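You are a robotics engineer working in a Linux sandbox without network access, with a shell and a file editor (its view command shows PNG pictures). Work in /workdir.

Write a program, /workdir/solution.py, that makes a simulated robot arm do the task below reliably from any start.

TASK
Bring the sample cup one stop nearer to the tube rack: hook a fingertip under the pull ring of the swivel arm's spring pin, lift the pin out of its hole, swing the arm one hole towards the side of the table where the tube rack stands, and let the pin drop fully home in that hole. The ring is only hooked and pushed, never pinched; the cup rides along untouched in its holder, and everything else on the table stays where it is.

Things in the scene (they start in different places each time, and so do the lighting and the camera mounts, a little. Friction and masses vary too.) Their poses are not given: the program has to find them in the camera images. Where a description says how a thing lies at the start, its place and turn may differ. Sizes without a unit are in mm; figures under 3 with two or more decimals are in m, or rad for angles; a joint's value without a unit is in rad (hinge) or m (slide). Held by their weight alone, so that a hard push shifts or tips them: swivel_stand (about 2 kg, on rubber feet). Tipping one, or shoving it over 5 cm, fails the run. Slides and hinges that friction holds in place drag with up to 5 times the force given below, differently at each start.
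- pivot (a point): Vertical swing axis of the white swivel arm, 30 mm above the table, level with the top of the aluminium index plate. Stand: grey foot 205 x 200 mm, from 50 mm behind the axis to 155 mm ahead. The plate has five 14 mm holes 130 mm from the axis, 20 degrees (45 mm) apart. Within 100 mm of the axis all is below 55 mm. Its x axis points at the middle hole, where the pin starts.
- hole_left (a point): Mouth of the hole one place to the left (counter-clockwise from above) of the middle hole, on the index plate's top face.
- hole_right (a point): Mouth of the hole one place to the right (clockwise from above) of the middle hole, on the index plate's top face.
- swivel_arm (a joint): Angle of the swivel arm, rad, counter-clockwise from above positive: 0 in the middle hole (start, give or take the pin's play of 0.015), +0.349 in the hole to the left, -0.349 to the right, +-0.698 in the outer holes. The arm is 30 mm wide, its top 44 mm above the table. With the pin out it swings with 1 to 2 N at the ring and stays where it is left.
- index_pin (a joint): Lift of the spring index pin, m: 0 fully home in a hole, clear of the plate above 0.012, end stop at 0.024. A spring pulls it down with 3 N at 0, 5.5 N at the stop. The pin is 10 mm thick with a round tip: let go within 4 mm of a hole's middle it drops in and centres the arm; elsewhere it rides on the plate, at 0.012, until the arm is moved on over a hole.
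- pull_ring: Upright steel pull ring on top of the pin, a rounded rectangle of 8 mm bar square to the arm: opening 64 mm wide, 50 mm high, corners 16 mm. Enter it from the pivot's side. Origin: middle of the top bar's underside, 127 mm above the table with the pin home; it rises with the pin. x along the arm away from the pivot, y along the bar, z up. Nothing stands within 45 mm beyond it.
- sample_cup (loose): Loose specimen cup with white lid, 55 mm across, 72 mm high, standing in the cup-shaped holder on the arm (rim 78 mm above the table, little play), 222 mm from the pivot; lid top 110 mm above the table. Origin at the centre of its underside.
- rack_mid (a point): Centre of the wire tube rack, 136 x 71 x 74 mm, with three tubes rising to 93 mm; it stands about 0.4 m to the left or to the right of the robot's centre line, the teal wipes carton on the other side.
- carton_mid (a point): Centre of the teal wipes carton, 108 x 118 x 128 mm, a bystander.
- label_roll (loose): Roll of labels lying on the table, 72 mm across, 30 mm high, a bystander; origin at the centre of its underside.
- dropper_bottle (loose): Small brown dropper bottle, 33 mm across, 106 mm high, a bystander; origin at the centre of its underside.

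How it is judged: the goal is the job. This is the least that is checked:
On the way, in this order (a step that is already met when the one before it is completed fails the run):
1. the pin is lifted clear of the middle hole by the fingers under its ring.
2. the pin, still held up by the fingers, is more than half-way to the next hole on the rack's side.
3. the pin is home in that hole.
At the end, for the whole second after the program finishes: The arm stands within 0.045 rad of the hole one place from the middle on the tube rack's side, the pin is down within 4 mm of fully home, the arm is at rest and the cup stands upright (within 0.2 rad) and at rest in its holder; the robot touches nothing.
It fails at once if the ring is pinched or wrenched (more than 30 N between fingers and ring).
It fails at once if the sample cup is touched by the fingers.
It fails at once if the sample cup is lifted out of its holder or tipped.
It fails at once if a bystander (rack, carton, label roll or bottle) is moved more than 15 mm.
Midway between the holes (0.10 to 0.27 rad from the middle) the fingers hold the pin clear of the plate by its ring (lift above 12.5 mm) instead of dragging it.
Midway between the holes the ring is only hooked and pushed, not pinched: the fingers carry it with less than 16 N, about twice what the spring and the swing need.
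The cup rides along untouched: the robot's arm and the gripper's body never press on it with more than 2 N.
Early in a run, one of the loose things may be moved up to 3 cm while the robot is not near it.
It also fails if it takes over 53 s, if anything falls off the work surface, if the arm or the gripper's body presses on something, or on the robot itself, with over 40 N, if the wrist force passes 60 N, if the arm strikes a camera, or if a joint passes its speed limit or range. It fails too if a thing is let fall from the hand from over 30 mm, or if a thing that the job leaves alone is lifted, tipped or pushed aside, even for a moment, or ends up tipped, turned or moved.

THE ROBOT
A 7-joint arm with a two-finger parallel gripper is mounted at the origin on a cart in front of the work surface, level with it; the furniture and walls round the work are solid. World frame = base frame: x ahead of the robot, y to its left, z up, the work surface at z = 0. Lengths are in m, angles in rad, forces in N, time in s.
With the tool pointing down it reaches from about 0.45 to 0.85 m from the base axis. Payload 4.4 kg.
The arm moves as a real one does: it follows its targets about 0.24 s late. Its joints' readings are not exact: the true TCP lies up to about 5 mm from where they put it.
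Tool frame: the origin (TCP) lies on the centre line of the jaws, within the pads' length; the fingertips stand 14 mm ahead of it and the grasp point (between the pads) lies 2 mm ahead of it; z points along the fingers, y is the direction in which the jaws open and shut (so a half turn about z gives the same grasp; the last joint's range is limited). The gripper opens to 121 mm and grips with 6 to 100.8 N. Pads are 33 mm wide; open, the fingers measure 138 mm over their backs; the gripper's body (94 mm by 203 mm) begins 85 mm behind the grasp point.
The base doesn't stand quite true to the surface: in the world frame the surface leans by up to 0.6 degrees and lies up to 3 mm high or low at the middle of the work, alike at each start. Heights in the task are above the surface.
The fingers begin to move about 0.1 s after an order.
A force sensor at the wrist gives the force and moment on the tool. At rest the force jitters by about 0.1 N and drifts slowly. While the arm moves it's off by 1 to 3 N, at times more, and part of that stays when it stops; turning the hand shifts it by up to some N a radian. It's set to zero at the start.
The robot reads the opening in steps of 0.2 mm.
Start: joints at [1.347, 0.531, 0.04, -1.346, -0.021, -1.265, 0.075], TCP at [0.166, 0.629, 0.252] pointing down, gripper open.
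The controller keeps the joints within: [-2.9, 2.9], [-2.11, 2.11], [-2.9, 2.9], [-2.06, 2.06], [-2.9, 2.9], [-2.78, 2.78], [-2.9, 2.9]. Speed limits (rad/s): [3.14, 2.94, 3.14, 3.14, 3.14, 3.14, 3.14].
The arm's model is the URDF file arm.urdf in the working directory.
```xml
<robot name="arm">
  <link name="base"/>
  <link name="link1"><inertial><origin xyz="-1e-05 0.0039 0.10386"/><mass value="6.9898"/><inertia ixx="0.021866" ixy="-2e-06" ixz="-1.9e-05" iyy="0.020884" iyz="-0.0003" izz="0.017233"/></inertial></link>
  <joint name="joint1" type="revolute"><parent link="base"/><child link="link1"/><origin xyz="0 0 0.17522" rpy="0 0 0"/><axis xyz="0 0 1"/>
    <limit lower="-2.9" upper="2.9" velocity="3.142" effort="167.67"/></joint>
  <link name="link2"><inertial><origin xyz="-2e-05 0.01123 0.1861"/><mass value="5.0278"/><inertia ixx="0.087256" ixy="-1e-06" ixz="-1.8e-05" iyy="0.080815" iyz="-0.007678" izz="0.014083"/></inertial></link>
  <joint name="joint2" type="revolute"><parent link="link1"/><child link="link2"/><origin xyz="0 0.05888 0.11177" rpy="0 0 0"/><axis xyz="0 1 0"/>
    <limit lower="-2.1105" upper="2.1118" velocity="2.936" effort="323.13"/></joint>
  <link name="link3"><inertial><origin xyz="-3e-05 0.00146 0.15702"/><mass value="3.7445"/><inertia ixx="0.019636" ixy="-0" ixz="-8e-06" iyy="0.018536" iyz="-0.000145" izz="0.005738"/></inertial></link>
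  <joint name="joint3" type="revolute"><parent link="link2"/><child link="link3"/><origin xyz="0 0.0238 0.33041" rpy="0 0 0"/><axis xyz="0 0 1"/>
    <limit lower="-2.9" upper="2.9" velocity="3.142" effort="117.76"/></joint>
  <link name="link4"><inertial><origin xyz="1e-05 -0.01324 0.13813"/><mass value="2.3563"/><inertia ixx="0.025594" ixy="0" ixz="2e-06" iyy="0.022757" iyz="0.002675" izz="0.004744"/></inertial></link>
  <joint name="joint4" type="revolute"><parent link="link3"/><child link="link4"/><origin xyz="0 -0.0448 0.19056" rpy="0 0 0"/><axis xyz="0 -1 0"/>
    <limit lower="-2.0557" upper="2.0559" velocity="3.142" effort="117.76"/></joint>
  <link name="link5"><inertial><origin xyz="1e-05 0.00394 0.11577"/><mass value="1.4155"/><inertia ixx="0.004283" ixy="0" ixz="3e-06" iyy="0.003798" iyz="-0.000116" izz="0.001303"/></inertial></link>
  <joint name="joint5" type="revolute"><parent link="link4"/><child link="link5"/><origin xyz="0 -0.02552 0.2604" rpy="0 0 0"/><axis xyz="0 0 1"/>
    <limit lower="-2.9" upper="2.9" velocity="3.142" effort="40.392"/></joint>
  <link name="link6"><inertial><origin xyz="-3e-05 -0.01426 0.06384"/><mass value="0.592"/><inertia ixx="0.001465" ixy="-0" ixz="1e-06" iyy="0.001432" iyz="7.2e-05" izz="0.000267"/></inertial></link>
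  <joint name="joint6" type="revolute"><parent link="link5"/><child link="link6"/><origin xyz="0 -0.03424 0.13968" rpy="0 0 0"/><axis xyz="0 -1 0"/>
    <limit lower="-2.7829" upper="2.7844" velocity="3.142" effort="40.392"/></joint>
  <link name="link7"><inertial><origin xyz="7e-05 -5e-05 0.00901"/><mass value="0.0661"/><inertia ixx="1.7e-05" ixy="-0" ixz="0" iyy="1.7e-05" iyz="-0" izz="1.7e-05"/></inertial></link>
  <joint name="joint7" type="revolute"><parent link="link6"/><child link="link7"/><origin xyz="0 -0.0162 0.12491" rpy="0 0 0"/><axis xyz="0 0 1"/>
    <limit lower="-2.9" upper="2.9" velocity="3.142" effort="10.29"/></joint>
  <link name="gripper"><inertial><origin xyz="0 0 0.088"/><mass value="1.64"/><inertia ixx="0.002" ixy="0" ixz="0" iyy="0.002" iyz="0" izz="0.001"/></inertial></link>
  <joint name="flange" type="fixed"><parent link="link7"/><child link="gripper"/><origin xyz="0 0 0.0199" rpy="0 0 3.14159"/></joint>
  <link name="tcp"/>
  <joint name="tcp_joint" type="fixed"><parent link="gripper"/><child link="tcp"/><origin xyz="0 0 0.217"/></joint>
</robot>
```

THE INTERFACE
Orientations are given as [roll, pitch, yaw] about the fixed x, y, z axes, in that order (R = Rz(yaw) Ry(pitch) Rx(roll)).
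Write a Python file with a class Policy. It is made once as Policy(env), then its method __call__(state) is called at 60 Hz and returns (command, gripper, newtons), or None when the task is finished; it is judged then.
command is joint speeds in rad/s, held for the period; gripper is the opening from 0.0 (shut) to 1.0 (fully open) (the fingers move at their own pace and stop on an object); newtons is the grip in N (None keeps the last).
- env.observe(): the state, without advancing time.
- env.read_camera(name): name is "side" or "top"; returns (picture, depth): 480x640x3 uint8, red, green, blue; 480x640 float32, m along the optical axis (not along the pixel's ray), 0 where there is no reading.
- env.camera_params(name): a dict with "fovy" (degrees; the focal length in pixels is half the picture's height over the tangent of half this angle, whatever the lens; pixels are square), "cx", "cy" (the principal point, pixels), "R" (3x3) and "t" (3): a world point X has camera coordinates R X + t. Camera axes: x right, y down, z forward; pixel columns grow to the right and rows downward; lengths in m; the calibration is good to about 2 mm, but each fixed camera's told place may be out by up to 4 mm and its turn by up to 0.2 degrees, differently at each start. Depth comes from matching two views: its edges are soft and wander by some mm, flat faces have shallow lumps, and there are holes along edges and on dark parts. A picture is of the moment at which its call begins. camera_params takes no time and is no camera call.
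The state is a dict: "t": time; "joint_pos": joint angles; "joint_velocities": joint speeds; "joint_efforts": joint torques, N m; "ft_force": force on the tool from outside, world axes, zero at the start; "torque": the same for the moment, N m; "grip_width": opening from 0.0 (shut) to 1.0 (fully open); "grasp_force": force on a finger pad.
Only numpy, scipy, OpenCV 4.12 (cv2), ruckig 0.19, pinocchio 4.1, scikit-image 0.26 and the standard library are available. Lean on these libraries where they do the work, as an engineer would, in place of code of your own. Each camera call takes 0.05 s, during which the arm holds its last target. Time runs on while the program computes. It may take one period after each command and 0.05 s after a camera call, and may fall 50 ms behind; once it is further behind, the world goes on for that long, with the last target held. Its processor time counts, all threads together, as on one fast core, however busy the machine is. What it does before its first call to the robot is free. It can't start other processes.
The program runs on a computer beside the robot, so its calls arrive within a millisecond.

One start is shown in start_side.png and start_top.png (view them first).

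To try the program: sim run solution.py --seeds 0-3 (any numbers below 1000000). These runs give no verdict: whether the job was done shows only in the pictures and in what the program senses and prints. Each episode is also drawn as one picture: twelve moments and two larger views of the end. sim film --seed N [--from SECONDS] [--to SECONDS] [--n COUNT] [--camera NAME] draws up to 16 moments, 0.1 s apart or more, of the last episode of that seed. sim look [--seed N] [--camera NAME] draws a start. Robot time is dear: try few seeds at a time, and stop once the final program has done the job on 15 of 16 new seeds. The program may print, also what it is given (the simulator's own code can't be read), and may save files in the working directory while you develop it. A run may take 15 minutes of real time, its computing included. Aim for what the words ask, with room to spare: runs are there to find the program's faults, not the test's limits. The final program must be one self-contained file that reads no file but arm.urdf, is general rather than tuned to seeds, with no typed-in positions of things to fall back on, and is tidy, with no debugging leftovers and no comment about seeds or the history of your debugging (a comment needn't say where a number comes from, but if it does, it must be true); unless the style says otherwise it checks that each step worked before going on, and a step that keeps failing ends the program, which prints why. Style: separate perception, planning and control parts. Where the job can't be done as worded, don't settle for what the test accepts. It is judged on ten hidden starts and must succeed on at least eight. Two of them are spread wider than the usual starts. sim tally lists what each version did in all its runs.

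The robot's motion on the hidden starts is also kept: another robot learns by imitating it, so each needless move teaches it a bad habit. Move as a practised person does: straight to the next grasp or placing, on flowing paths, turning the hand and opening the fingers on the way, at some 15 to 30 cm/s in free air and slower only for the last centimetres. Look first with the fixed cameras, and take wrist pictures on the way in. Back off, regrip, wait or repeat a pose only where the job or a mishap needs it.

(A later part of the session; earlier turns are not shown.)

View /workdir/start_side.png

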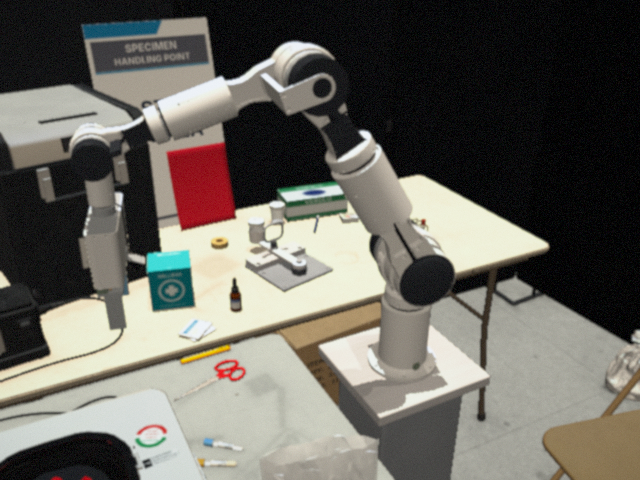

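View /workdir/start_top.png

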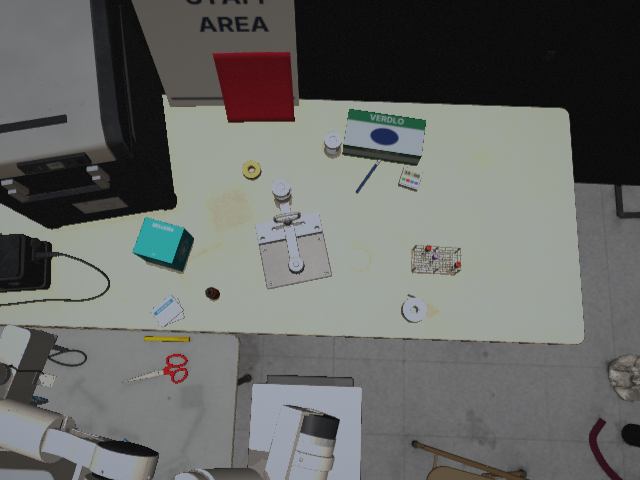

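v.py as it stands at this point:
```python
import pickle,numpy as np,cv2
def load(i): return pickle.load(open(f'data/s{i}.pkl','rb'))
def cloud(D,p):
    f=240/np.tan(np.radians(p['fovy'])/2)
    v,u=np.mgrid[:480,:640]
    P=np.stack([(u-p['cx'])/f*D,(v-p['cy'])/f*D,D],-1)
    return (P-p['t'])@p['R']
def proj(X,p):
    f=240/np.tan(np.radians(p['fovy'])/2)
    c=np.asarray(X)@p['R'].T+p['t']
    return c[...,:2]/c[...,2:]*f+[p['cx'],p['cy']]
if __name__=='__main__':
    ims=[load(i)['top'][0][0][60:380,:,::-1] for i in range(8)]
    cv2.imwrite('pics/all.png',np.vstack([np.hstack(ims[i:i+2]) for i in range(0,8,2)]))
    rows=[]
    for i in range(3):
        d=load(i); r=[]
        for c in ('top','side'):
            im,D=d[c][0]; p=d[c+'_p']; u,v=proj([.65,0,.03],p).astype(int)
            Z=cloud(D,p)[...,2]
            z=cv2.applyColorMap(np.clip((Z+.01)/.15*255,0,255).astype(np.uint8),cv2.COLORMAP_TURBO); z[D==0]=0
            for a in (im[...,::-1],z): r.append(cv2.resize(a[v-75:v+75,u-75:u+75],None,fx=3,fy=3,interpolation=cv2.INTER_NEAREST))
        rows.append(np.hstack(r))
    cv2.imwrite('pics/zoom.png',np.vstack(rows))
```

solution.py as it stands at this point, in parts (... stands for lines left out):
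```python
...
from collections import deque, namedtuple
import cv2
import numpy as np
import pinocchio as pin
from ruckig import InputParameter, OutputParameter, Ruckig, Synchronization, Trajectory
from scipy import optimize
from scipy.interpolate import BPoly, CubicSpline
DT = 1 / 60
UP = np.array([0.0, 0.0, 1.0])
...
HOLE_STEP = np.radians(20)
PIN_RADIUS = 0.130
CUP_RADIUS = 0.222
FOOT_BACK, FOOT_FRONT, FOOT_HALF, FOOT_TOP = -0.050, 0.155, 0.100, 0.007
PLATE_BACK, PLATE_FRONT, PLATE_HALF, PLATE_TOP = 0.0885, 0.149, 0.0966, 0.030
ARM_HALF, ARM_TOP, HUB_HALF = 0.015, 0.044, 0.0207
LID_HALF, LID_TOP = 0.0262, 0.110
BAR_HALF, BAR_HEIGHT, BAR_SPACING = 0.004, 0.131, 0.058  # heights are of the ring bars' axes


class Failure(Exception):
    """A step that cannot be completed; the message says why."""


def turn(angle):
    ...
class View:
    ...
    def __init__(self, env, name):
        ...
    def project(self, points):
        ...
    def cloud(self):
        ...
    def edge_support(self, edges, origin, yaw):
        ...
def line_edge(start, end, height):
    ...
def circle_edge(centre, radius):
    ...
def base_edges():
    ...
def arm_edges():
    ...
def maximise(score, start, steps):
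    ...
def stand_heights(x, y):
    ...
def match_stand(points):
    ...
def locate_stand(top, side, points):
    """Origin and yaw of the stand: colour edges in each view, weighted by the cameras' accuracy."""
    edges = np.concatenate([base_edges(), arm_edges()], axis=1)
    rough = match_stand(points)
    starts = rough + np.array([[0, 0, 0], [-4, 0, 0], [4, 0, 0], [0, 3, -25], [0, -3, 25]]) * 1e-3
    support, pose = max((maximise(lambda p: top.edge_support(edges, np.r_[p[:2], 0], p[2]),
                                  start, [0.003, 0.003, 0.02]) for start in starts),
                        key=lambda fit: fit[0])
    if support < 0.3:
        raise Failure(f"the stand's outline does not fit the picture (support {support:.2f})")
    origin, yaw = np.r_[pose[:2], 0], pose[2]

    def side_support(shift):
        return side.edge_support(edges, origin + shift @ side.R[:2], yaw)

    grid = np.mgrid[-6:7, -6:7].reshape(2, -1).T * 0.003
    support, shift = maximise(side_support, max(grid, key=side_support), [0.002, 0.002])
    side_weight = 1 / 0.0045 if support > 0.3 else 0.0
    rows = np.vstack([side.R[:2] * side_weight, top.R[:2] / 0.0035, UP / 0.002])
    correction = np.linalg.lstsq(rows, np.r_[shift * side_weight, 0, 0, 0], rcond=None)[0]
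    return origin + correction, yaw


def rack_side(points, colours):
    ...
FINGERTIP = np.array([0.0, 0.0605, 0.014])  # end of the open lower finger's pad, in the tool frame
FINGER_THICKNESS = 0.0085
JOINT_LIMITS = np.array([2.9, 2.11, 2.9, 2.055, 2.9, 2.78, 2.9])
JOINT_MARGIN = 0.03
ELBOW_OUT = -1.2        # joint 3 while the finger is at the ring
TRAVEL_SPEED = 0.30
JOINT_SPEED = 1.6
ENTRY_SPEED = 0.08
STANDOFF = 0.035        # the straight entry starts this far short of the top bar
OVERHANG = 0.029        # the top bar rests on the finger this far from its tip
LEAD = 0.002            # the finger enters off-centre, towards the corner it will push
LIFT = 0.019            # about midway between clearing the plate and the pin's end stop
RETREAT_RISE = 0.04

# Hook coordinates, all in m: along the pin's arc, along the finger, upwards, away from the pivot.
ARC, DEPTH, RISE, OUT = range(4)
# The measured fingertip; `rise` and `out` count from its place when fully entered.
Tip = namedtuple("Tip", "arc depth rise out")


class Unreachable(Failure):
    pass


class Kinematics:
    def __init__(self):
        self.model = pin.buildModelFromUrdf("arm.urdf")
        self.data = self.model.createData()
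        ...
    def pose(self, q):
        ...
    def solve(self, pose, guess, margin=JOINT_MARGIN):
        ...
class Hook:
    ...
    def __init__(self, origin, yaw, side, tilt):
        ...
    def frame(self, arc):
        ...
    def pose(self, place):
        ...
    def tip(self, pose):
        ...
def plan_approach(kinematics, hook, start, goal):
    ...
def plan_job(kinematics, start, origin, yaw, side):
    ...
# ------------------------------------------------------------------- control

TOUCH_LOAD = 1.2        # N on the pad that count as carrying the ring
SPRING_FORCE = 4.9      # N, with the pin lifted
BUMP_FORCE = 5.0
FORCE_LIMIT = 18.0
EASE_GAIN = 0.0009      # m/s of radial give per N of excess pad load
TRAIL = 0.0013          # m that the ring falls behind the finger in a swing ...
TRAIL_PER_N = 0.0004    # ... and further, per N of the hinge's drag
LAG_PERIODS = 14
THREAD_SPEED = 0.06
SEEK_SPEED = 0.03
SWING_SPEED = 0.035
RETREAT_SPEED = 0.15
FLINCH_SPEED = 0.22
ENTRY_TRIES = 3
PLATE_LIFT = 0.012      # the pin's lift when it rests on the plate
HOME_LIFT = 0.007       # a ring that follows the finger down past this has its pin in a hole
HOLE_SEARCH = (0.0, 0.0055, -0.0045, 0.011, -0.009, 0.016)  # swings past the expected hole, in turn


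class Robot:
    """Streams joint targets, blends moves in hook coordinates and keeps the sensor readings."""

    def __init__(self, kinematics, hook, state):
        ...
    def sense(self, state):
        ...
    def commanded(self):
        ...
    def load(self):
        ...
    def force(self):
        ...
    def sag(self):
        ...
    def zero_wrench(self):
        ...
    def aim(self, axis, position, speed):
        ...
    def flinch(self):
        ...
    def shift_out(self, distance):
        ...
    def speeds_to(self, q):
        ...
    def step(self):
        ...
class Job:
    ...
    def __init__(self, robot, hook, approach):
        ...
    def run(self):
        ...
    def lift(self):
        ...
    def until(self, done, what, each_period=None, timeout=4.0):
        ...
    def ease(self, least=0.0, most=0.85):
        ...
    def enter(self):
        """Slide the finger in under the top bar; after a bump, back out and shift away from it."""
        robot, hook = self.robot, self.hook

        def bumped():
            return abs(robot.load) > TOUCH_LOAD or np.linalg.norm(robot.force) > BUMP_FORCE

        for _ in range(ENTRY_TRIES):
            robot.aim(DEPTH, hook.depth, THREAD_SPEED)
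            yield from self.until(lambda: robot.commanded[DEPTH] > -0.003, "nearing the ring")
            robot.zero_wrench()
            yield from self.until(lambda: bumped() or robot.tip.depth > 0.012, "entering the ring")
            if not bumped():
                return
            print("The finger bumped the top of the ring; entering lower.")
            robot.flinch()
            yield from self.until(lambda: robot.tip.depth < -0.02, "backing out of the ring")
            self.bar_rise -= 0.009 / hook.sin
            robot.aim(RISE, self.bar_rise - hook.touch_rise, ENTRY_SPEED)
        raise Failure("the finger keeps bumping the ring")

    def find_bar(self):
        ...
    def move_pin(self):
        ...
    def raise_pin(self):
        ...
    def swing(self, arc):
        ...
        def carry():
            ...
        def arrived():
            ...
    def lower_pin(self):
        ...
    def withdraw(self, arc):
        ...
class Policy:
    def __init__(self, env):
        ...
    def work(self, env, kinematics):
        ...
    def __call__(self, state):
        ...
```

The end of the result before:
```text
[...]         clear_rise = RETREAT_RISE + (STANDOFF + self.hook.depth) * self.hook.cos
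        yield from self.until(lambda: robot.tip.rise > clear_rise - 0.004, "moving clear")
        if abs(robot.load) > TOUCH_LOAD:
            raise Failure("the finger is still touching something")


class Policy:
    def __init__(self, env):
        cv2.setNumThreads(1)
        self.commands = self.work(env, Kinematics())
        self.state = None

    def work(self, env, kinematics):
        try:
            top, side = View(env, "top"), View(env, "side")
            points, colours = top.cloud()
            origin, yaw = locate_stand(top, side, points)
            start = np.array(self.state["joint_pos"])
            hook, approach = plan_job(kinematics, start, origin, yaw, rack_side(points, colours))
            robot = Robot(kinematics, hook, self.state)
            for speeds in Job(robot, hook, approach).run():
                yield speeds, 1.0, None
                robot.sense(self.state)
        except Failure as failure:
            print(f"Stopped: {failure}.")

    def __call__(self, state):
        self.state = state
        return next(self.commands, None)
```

```bash
cd /workdir; python3 - <<'E'
s=open('solution.py').read()
def rep(a,b):
    global s
    assert s.count(a)==1,a
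    s=s.replace(a,b)
rep("BAR_HALF, BAR_HEIGHT, BAR_SPACING = 0.004, 0.131, 0.058  # heights are of the ring bars' axes","BAR_HALF = 0.004\nBAR_HEIGHT = 0.131      # axis of the ring's top bar, with the pin home\nBAR_SPACING = 0.058     # from there down to the axis of the bottom bar")
rep("class Unreachable(Failure):\n    pass",'class Unreachable(Failure):\n    """A pose or path that the arm cannot follow."""')
rep("TRAIL = 0.0013","TRAIL = 0.0016"); rep("HOME_LIFT = 0.007 ","HOME_LIFT = 0.0075")
rep("if support < 0.3:","if support < 0.25:")
rep("back out and shift away from it.","back out and try lower.")
open('solution.py','w').write(s)
E
cat > t5.py <<'E'
from solution import *
from v import load
np.set_printoptions(precision=1,suppress=True,linewidth=200)
rng=np.random.default_rng(0)
class Env:
    def __init__(s,d,g,k): s.d,s.g,s.k=d,g,k
    def read_camera(s,n): im,D=s.d[n][s.k]; return np.clip(im*np.array(s.g)+rng.normal(0,2*(s.k>0),im.shape),0,255).astype('u1'),D
    def camera_params(s,n): return s.d[n+'_p']
for i in range(8):
    d=load(i); R=[]
    for k,g in((0,1.),(1,.45),(2,1.6),(3,[1.2,1,.7]),(1,[.75,1,1.25])):
        e=Env(d,g,k); T,S=View(e,'top'),View(e,'side'); p,c=T.cloud(); o,y=locate_stand(T,S,p); R.append(np.r_[o*1e3,y*1e3,rack_side(p,c)])
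    R=np.array(R); print(i,'max change mm/mrad',abs(R-R[0]).max(0)[:4],R[:,4])
E
python3 t5.py && sim run solution.py --seeds 100-107
```

```text
0 max change mm/mrad [2.3 1.6 1.8 0.4] [-1. -1. -1. -1. -1.]
1 max change mm/mrad [1.4 2.4 0.  0.9] [1. 1. 1. 1. 1.]
2 max change mm/mrad [0.4 2.7 0.7 1. ] [-1. -1. -1. -1. -1.]
3 max change mm/mrad [0.1 0.1 0.1 1.4] [-1. -1. -1. -1. -1.]
4 max change mm/mrad [0.6 1.3 0.8 0.8] [1. 1. 1. 1. 1.]
5 max change mm/mrad [0.1 0.2 0.1 1.2] [1. 1. 1. 1. 1.]
6 max change mm/mrad [0.2 0.2 0.2 1.4] [1. 1. 1. 1. 1.]
7 max change mm/mrad [0.7 0.6 0.6 1.1] [1. 1. 1. 1. 1.]
seed 100: ran (11.56 s, 0.16 s of it while the program computed)
  peaks (forces smoothed over 0.04 s; joint_speed as a share of its limit): {'wrist_N': 7.79, 'joint_speed': 0.37}
  printed:
    The pin is home in the next hole on the rack's side.
seed 101: ran (11.01 s, 0.12 s of it while the program computed)
  peaks (forces smoothed over 0.04 s; joint_speed as a share of its limit): {'wrist_N': 7.86, 'joint_speed': 0.36}
  printed:
    The pin is home in the next hole on the rack's side.
seed 102: ran (14.23 s, 0.15 s of it while the program computed)
  peaks (forces smoothed over 0.04 s; joint_speed as a share of its limit): {'wrist_N': 8.04, 'joint_speed': 0.4}
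  printed:
    The pin came down on the plate beside the hole.
    The pin is home in the next hole on the rack's side.
seed 103: ran (11.43 s, 0.17 s of it while the program computed)
  peaks (forces smoothed over 0.04 s; joint_speed as a share of its limit): {'wrist_N': 8.14, 'joint_speed': 0.25}
  printed:
    The pin is home in the next hole on the rack's side.
seed 104: ran (12.5 s, 0.13 s of it while the program computed)
  peaks (forces smoothed over 0.04 s; joint_speed as a share of its limit): {'wrist_N': 8.77, 'joint_speed': 0.44}
  printed:
    The pin is home in the next hole on the rack's side.
seed 105: ran (11.43 s, 0.13 s of it while the program computed)
  peaks (forces smoothed over 0.04 s; joint_speed as a share of its limit): {'wrist_N': 7.2, 'joint_speed': 0.43}
  printed:
    The pin is home in the next hole on the rack's side.
seed 106: ran (11.71 s, 0.14 s of it while the program computed)
  peaks (forces smoothed over 0.04 s; joint_speed as a share of its limit): {'wrist_N': 8.75, 'joint_speed': 0.27}
  printed:
    The pin is home in the next hole on the rack's side.
seed 107: ran (11.32 s, 0.12 s of it while the program computed)
  peaks (forces smoothed over 0.04 s; joint_speed as a share of its limit): {'wrist_N': 8.2, 'joint_speed': 0.27}
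  printed:
    The pin is home in the next hole on the rack's side.
seed 100 drawn, picture: /workdir/pics/film_45_100.png
seed 101 drawn, picture: /workdir/pics/film_45_101.png
seed 102 drawn, picture: /workdir/pics/film_45_102.png
seed 103 drawn, picture: /workdir/pics/film_45_103.png
seed 104 drawn, picture: /workdir/pics/film_45_104.png
seed 105 drawn, picture: /workdir/pics/film_45_105.png
seed 106 drawn, picture: /workdir/pics/film_45_106.png
seed 107 drawn, picture: /workdir/pics/film_45_107.png
8 run
```

```bash
cd /workdir; sim run solution.py --seeds 108-115 | grep -v drawn; python3 - <<'E'
import cv2,glob,numpy as np
for n,r in enumerate((range(100,108),range(108,116))):
    T=[]
    for s in r:
        im=cv2.imread(sorted(glob.glob(f'pics/film_*_{s}.png'))[-1])
        a=cv2.resize(im[780:980,110:490],None,fx=1.2,fy=1.2); a=np.pad(a,((0,150),(0,0),(0,0)))
        b=cv2.resize(im[850:980,775:955],None,fx=3,fy=3,interpolation=cv2.INTER_CUBIC)
        t=np.hstack([a,b]); cv2.putText(t,str(s),(10,300),0,1,(0,255,255),2); T.append(t)
    cv2.imwrite(f'pics/end{n}.png',np.vstack([np.hstack(T[i:i+2]) for i in range(0,8,2)]))
E
```

View /workdir/pics/end0.png

View /workdir/pics/end1.png

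```text
seed 108: ran (11.54 s, 0.16 s of it while the program computed)
  peaks (forces smoothed over 0.04 s; joint_speed as a share of its limit): {'wrist_N': 7.87, 'joint_speed': 0.33}
  printed:
    The pin is home in the next hole on the rack's side.
seed 109: ran (12.17 s, 0.17 s of it while the program computed)
  peaks (forces smoothed over 0.04 s; joint_speed as a share of its limit): {'wrist_N': 9.16, 'joint_speed': 0.41}
  printed:
    The pin is home in the next hole on the rack's side.
seed 110: ran (11.42 s, 0.15 s of it while the program computed)
  peaks (forces smoothed over 0.04 s; joint_speed as a share of its limit): {'wrist_N': 8.17, 'joint_speed': 0.33}
  printed:
    The pin is home in the next hole on the rack's side.
seed 111: ran (11.81 s, 0.16 s of it while the program computed)
  peaks (forces smoothed over 0.04 s; joint_speed as a share of its limit): {'wrist_N': 7.97, 'joint_speed': 0.27}
  printed:
    The pin is home in the next hole on the rack's side.
seed 112: ran (12.37 s, 0.15 s of it while the program computed)
  peaks (forces smoothed over 0.04 s; joint_speed as a share of its limit): {'wrist_N': 6.51, 'joint_speed': 0.41}
  printed:
    The pin is home in the next hole on the rack's side.
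seed 113: ran (11.6 s, 0.13 s of it while the program computed)
  peaks (forces smoothed over 0.04 s; joint_speed as a share of its limit): {'wrist_N': 7.96, 'joint_speed': 0.26}
  printed:
    The pin is home in the next hole on the rack's side.
seed 114: ran (11.81 s, 0.14 s of it while the program computed)
  peaks (forces smoothed over 0.04 s; joint_speed as a share of its limit): {'wrist_N': 7.5, 'joint_speed': 0.23}
  printed:
    The pin is home in the next hole on the rack's side.
seed 115: ran (11.41 s, 0.14 s of it while the program computed)
  peaks (forces smoothed over 0.04 s; joint_speed as a share of its limit): {'wrist_N': 7.32, 'joint_speed': 0.3}
  printed:
    The pin is home in the next hole on the rack's side.
8 run
```

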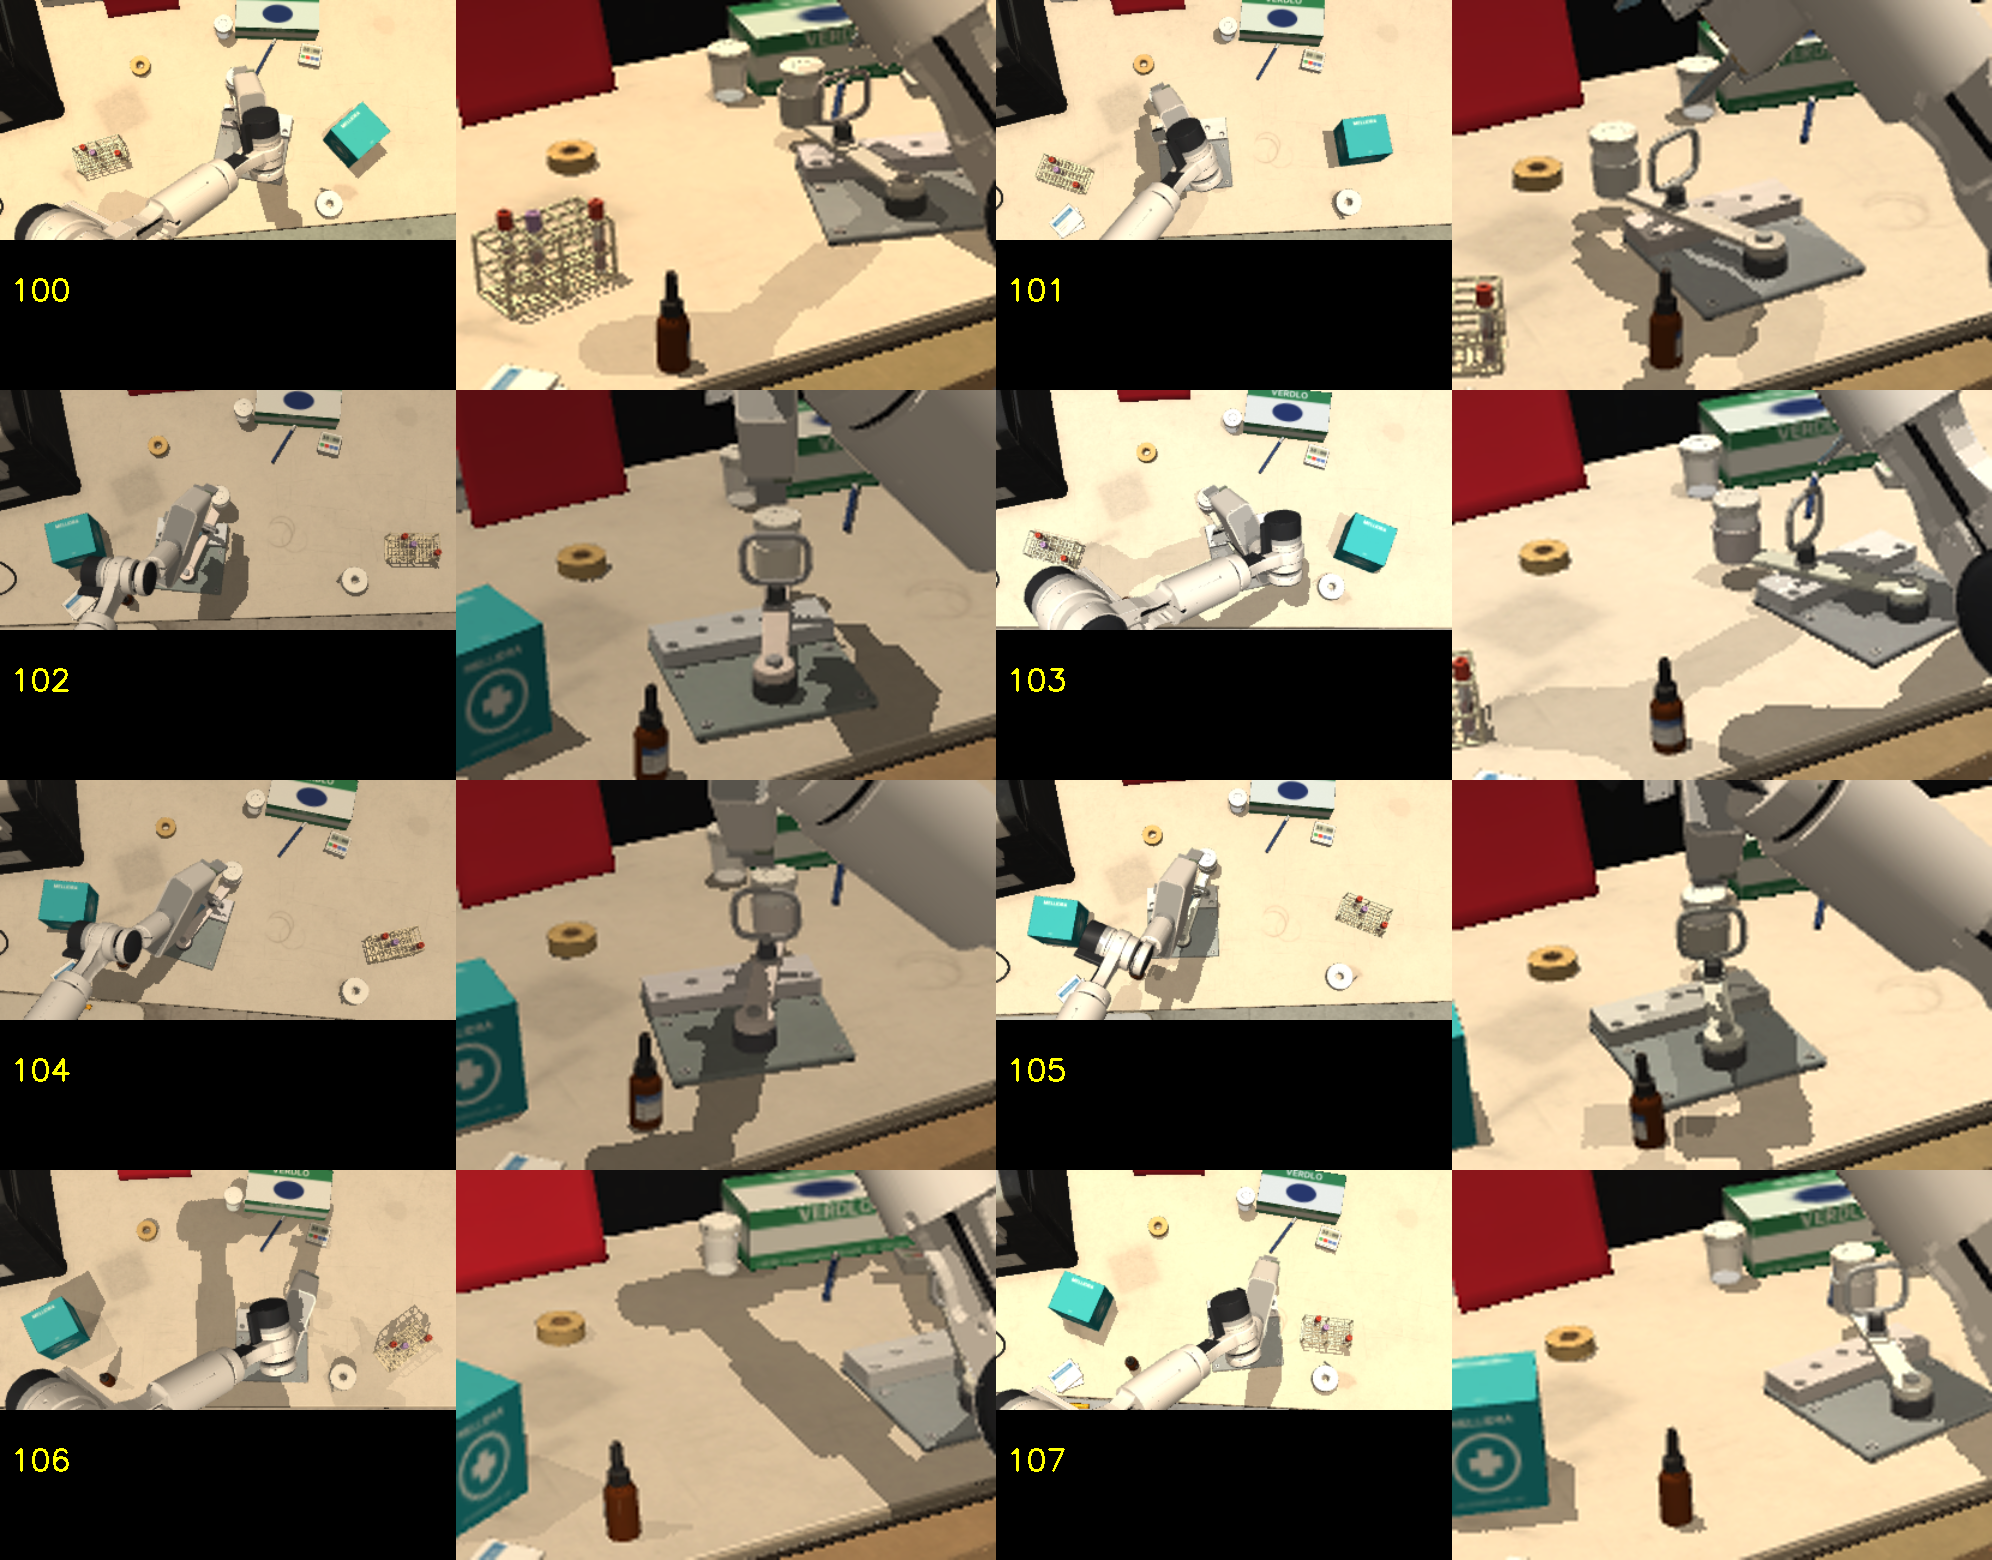

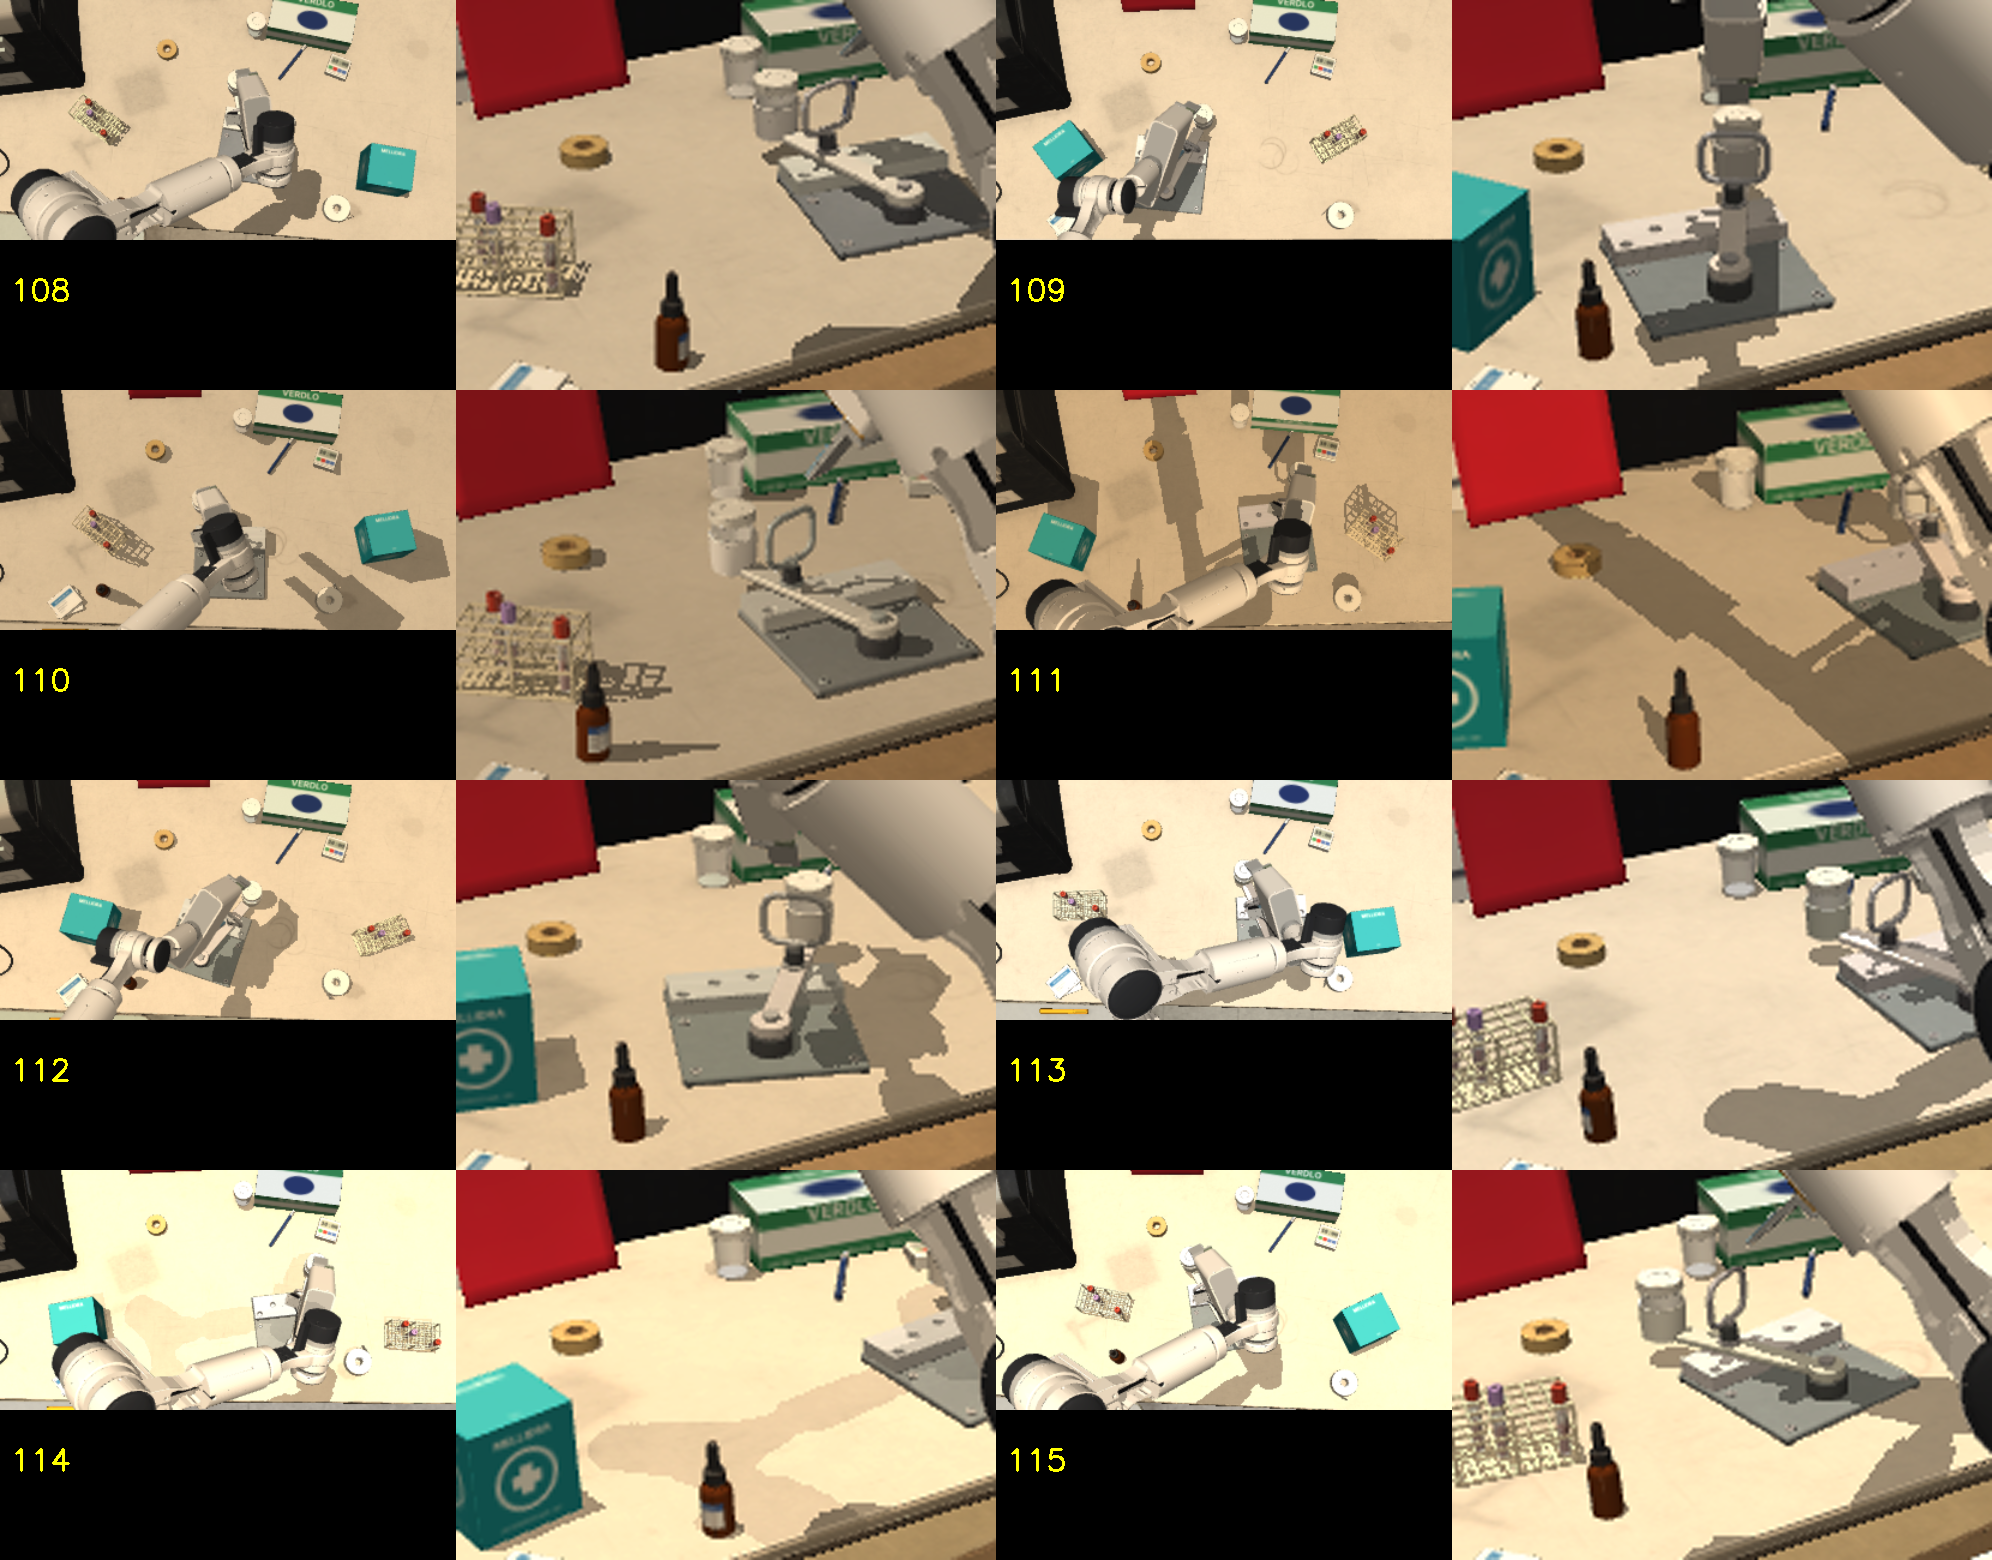

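```bash
cd /workdir; mkdir -p dev; mv a1.py a2.py dev.py exp1.py grab.py k1.py mk.py p1.py p2.py percep.py show.py t[1-5].py v.py data dev/; rm -rf __pycache__; grep -nEi "seed|dbg|pickle|open\(" solution.py; ls; sim tally | tail -25
```

```text
arm.urdf
dev
pics
solution.py
start_side.png
start_top.png
versions 1-5: 19 runs
version 6, dev.py: 1 runs, on seeds 7; peak wrist force 8 N, highest fall 0 mm, largest shift of a thing to be left alone 0 mm
version 7, dev.py: 2 runs, on seeds 4,9; peak wrist force 10 N, highest fall 0 mm, largest shift of a thing to be left alone 0 mm
version 8, dev.py: 1 runs, on seeds 5; peak wrist force 9 N, highest fall 0 mm, largest shift of a thing to be left alone 0 mm
version 9, dev.py: 1 runs, on seeds 9; peak wrist force 50 N, highest fall 0 mm, largest shift of a thing to be left alone 0 mm
version 10, dev.py: 1 runs, on seeds 4; peak wrist force 10 N, highest fall 0 mm, largest shift of a thing to be left alone 0 mm
version 11, dev.py: 6 runs, on seeds 0,2,4,7,9-10; peak wrist force 10 N, highest fall 0 mm, largest shift of a thing to be left alone 0 mm
version 12, dev.py: 1 runs, on seeds 9; peak wrist force 41 N, highest fall 0 mm, largest shift of a thing to be left alone 0 mm
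version 13, dev.py: 1 runs, on seeds 4; peak wrist force 8 N, highest fall 0 mm, largest shift of a thing to be left alone 0 mm
version 14, dev.py: 2 runs, on seeds 2,11; peak wrist force 9 N, highest fall 0 mm, largest shift of a thing to be left alone 0 mm
version 15, dev.py: 1 runs, on seeds 2; peak wrist force 9 N, highest fall 0 mm, largest shift of a thing to be left alone 0 mm
version 16, dev.py: 1 runs, on seeds 12; peak wrist force 7 N, highest fall 0 mm, largest shift of a thing to be left alone 0 mm
version 17, solution.py as it stands: 16 runs, on seeds 100-115; peak wrist force 9 N, highest fall 0 mm, largest shift of a thing to be left alone 0 mm
```

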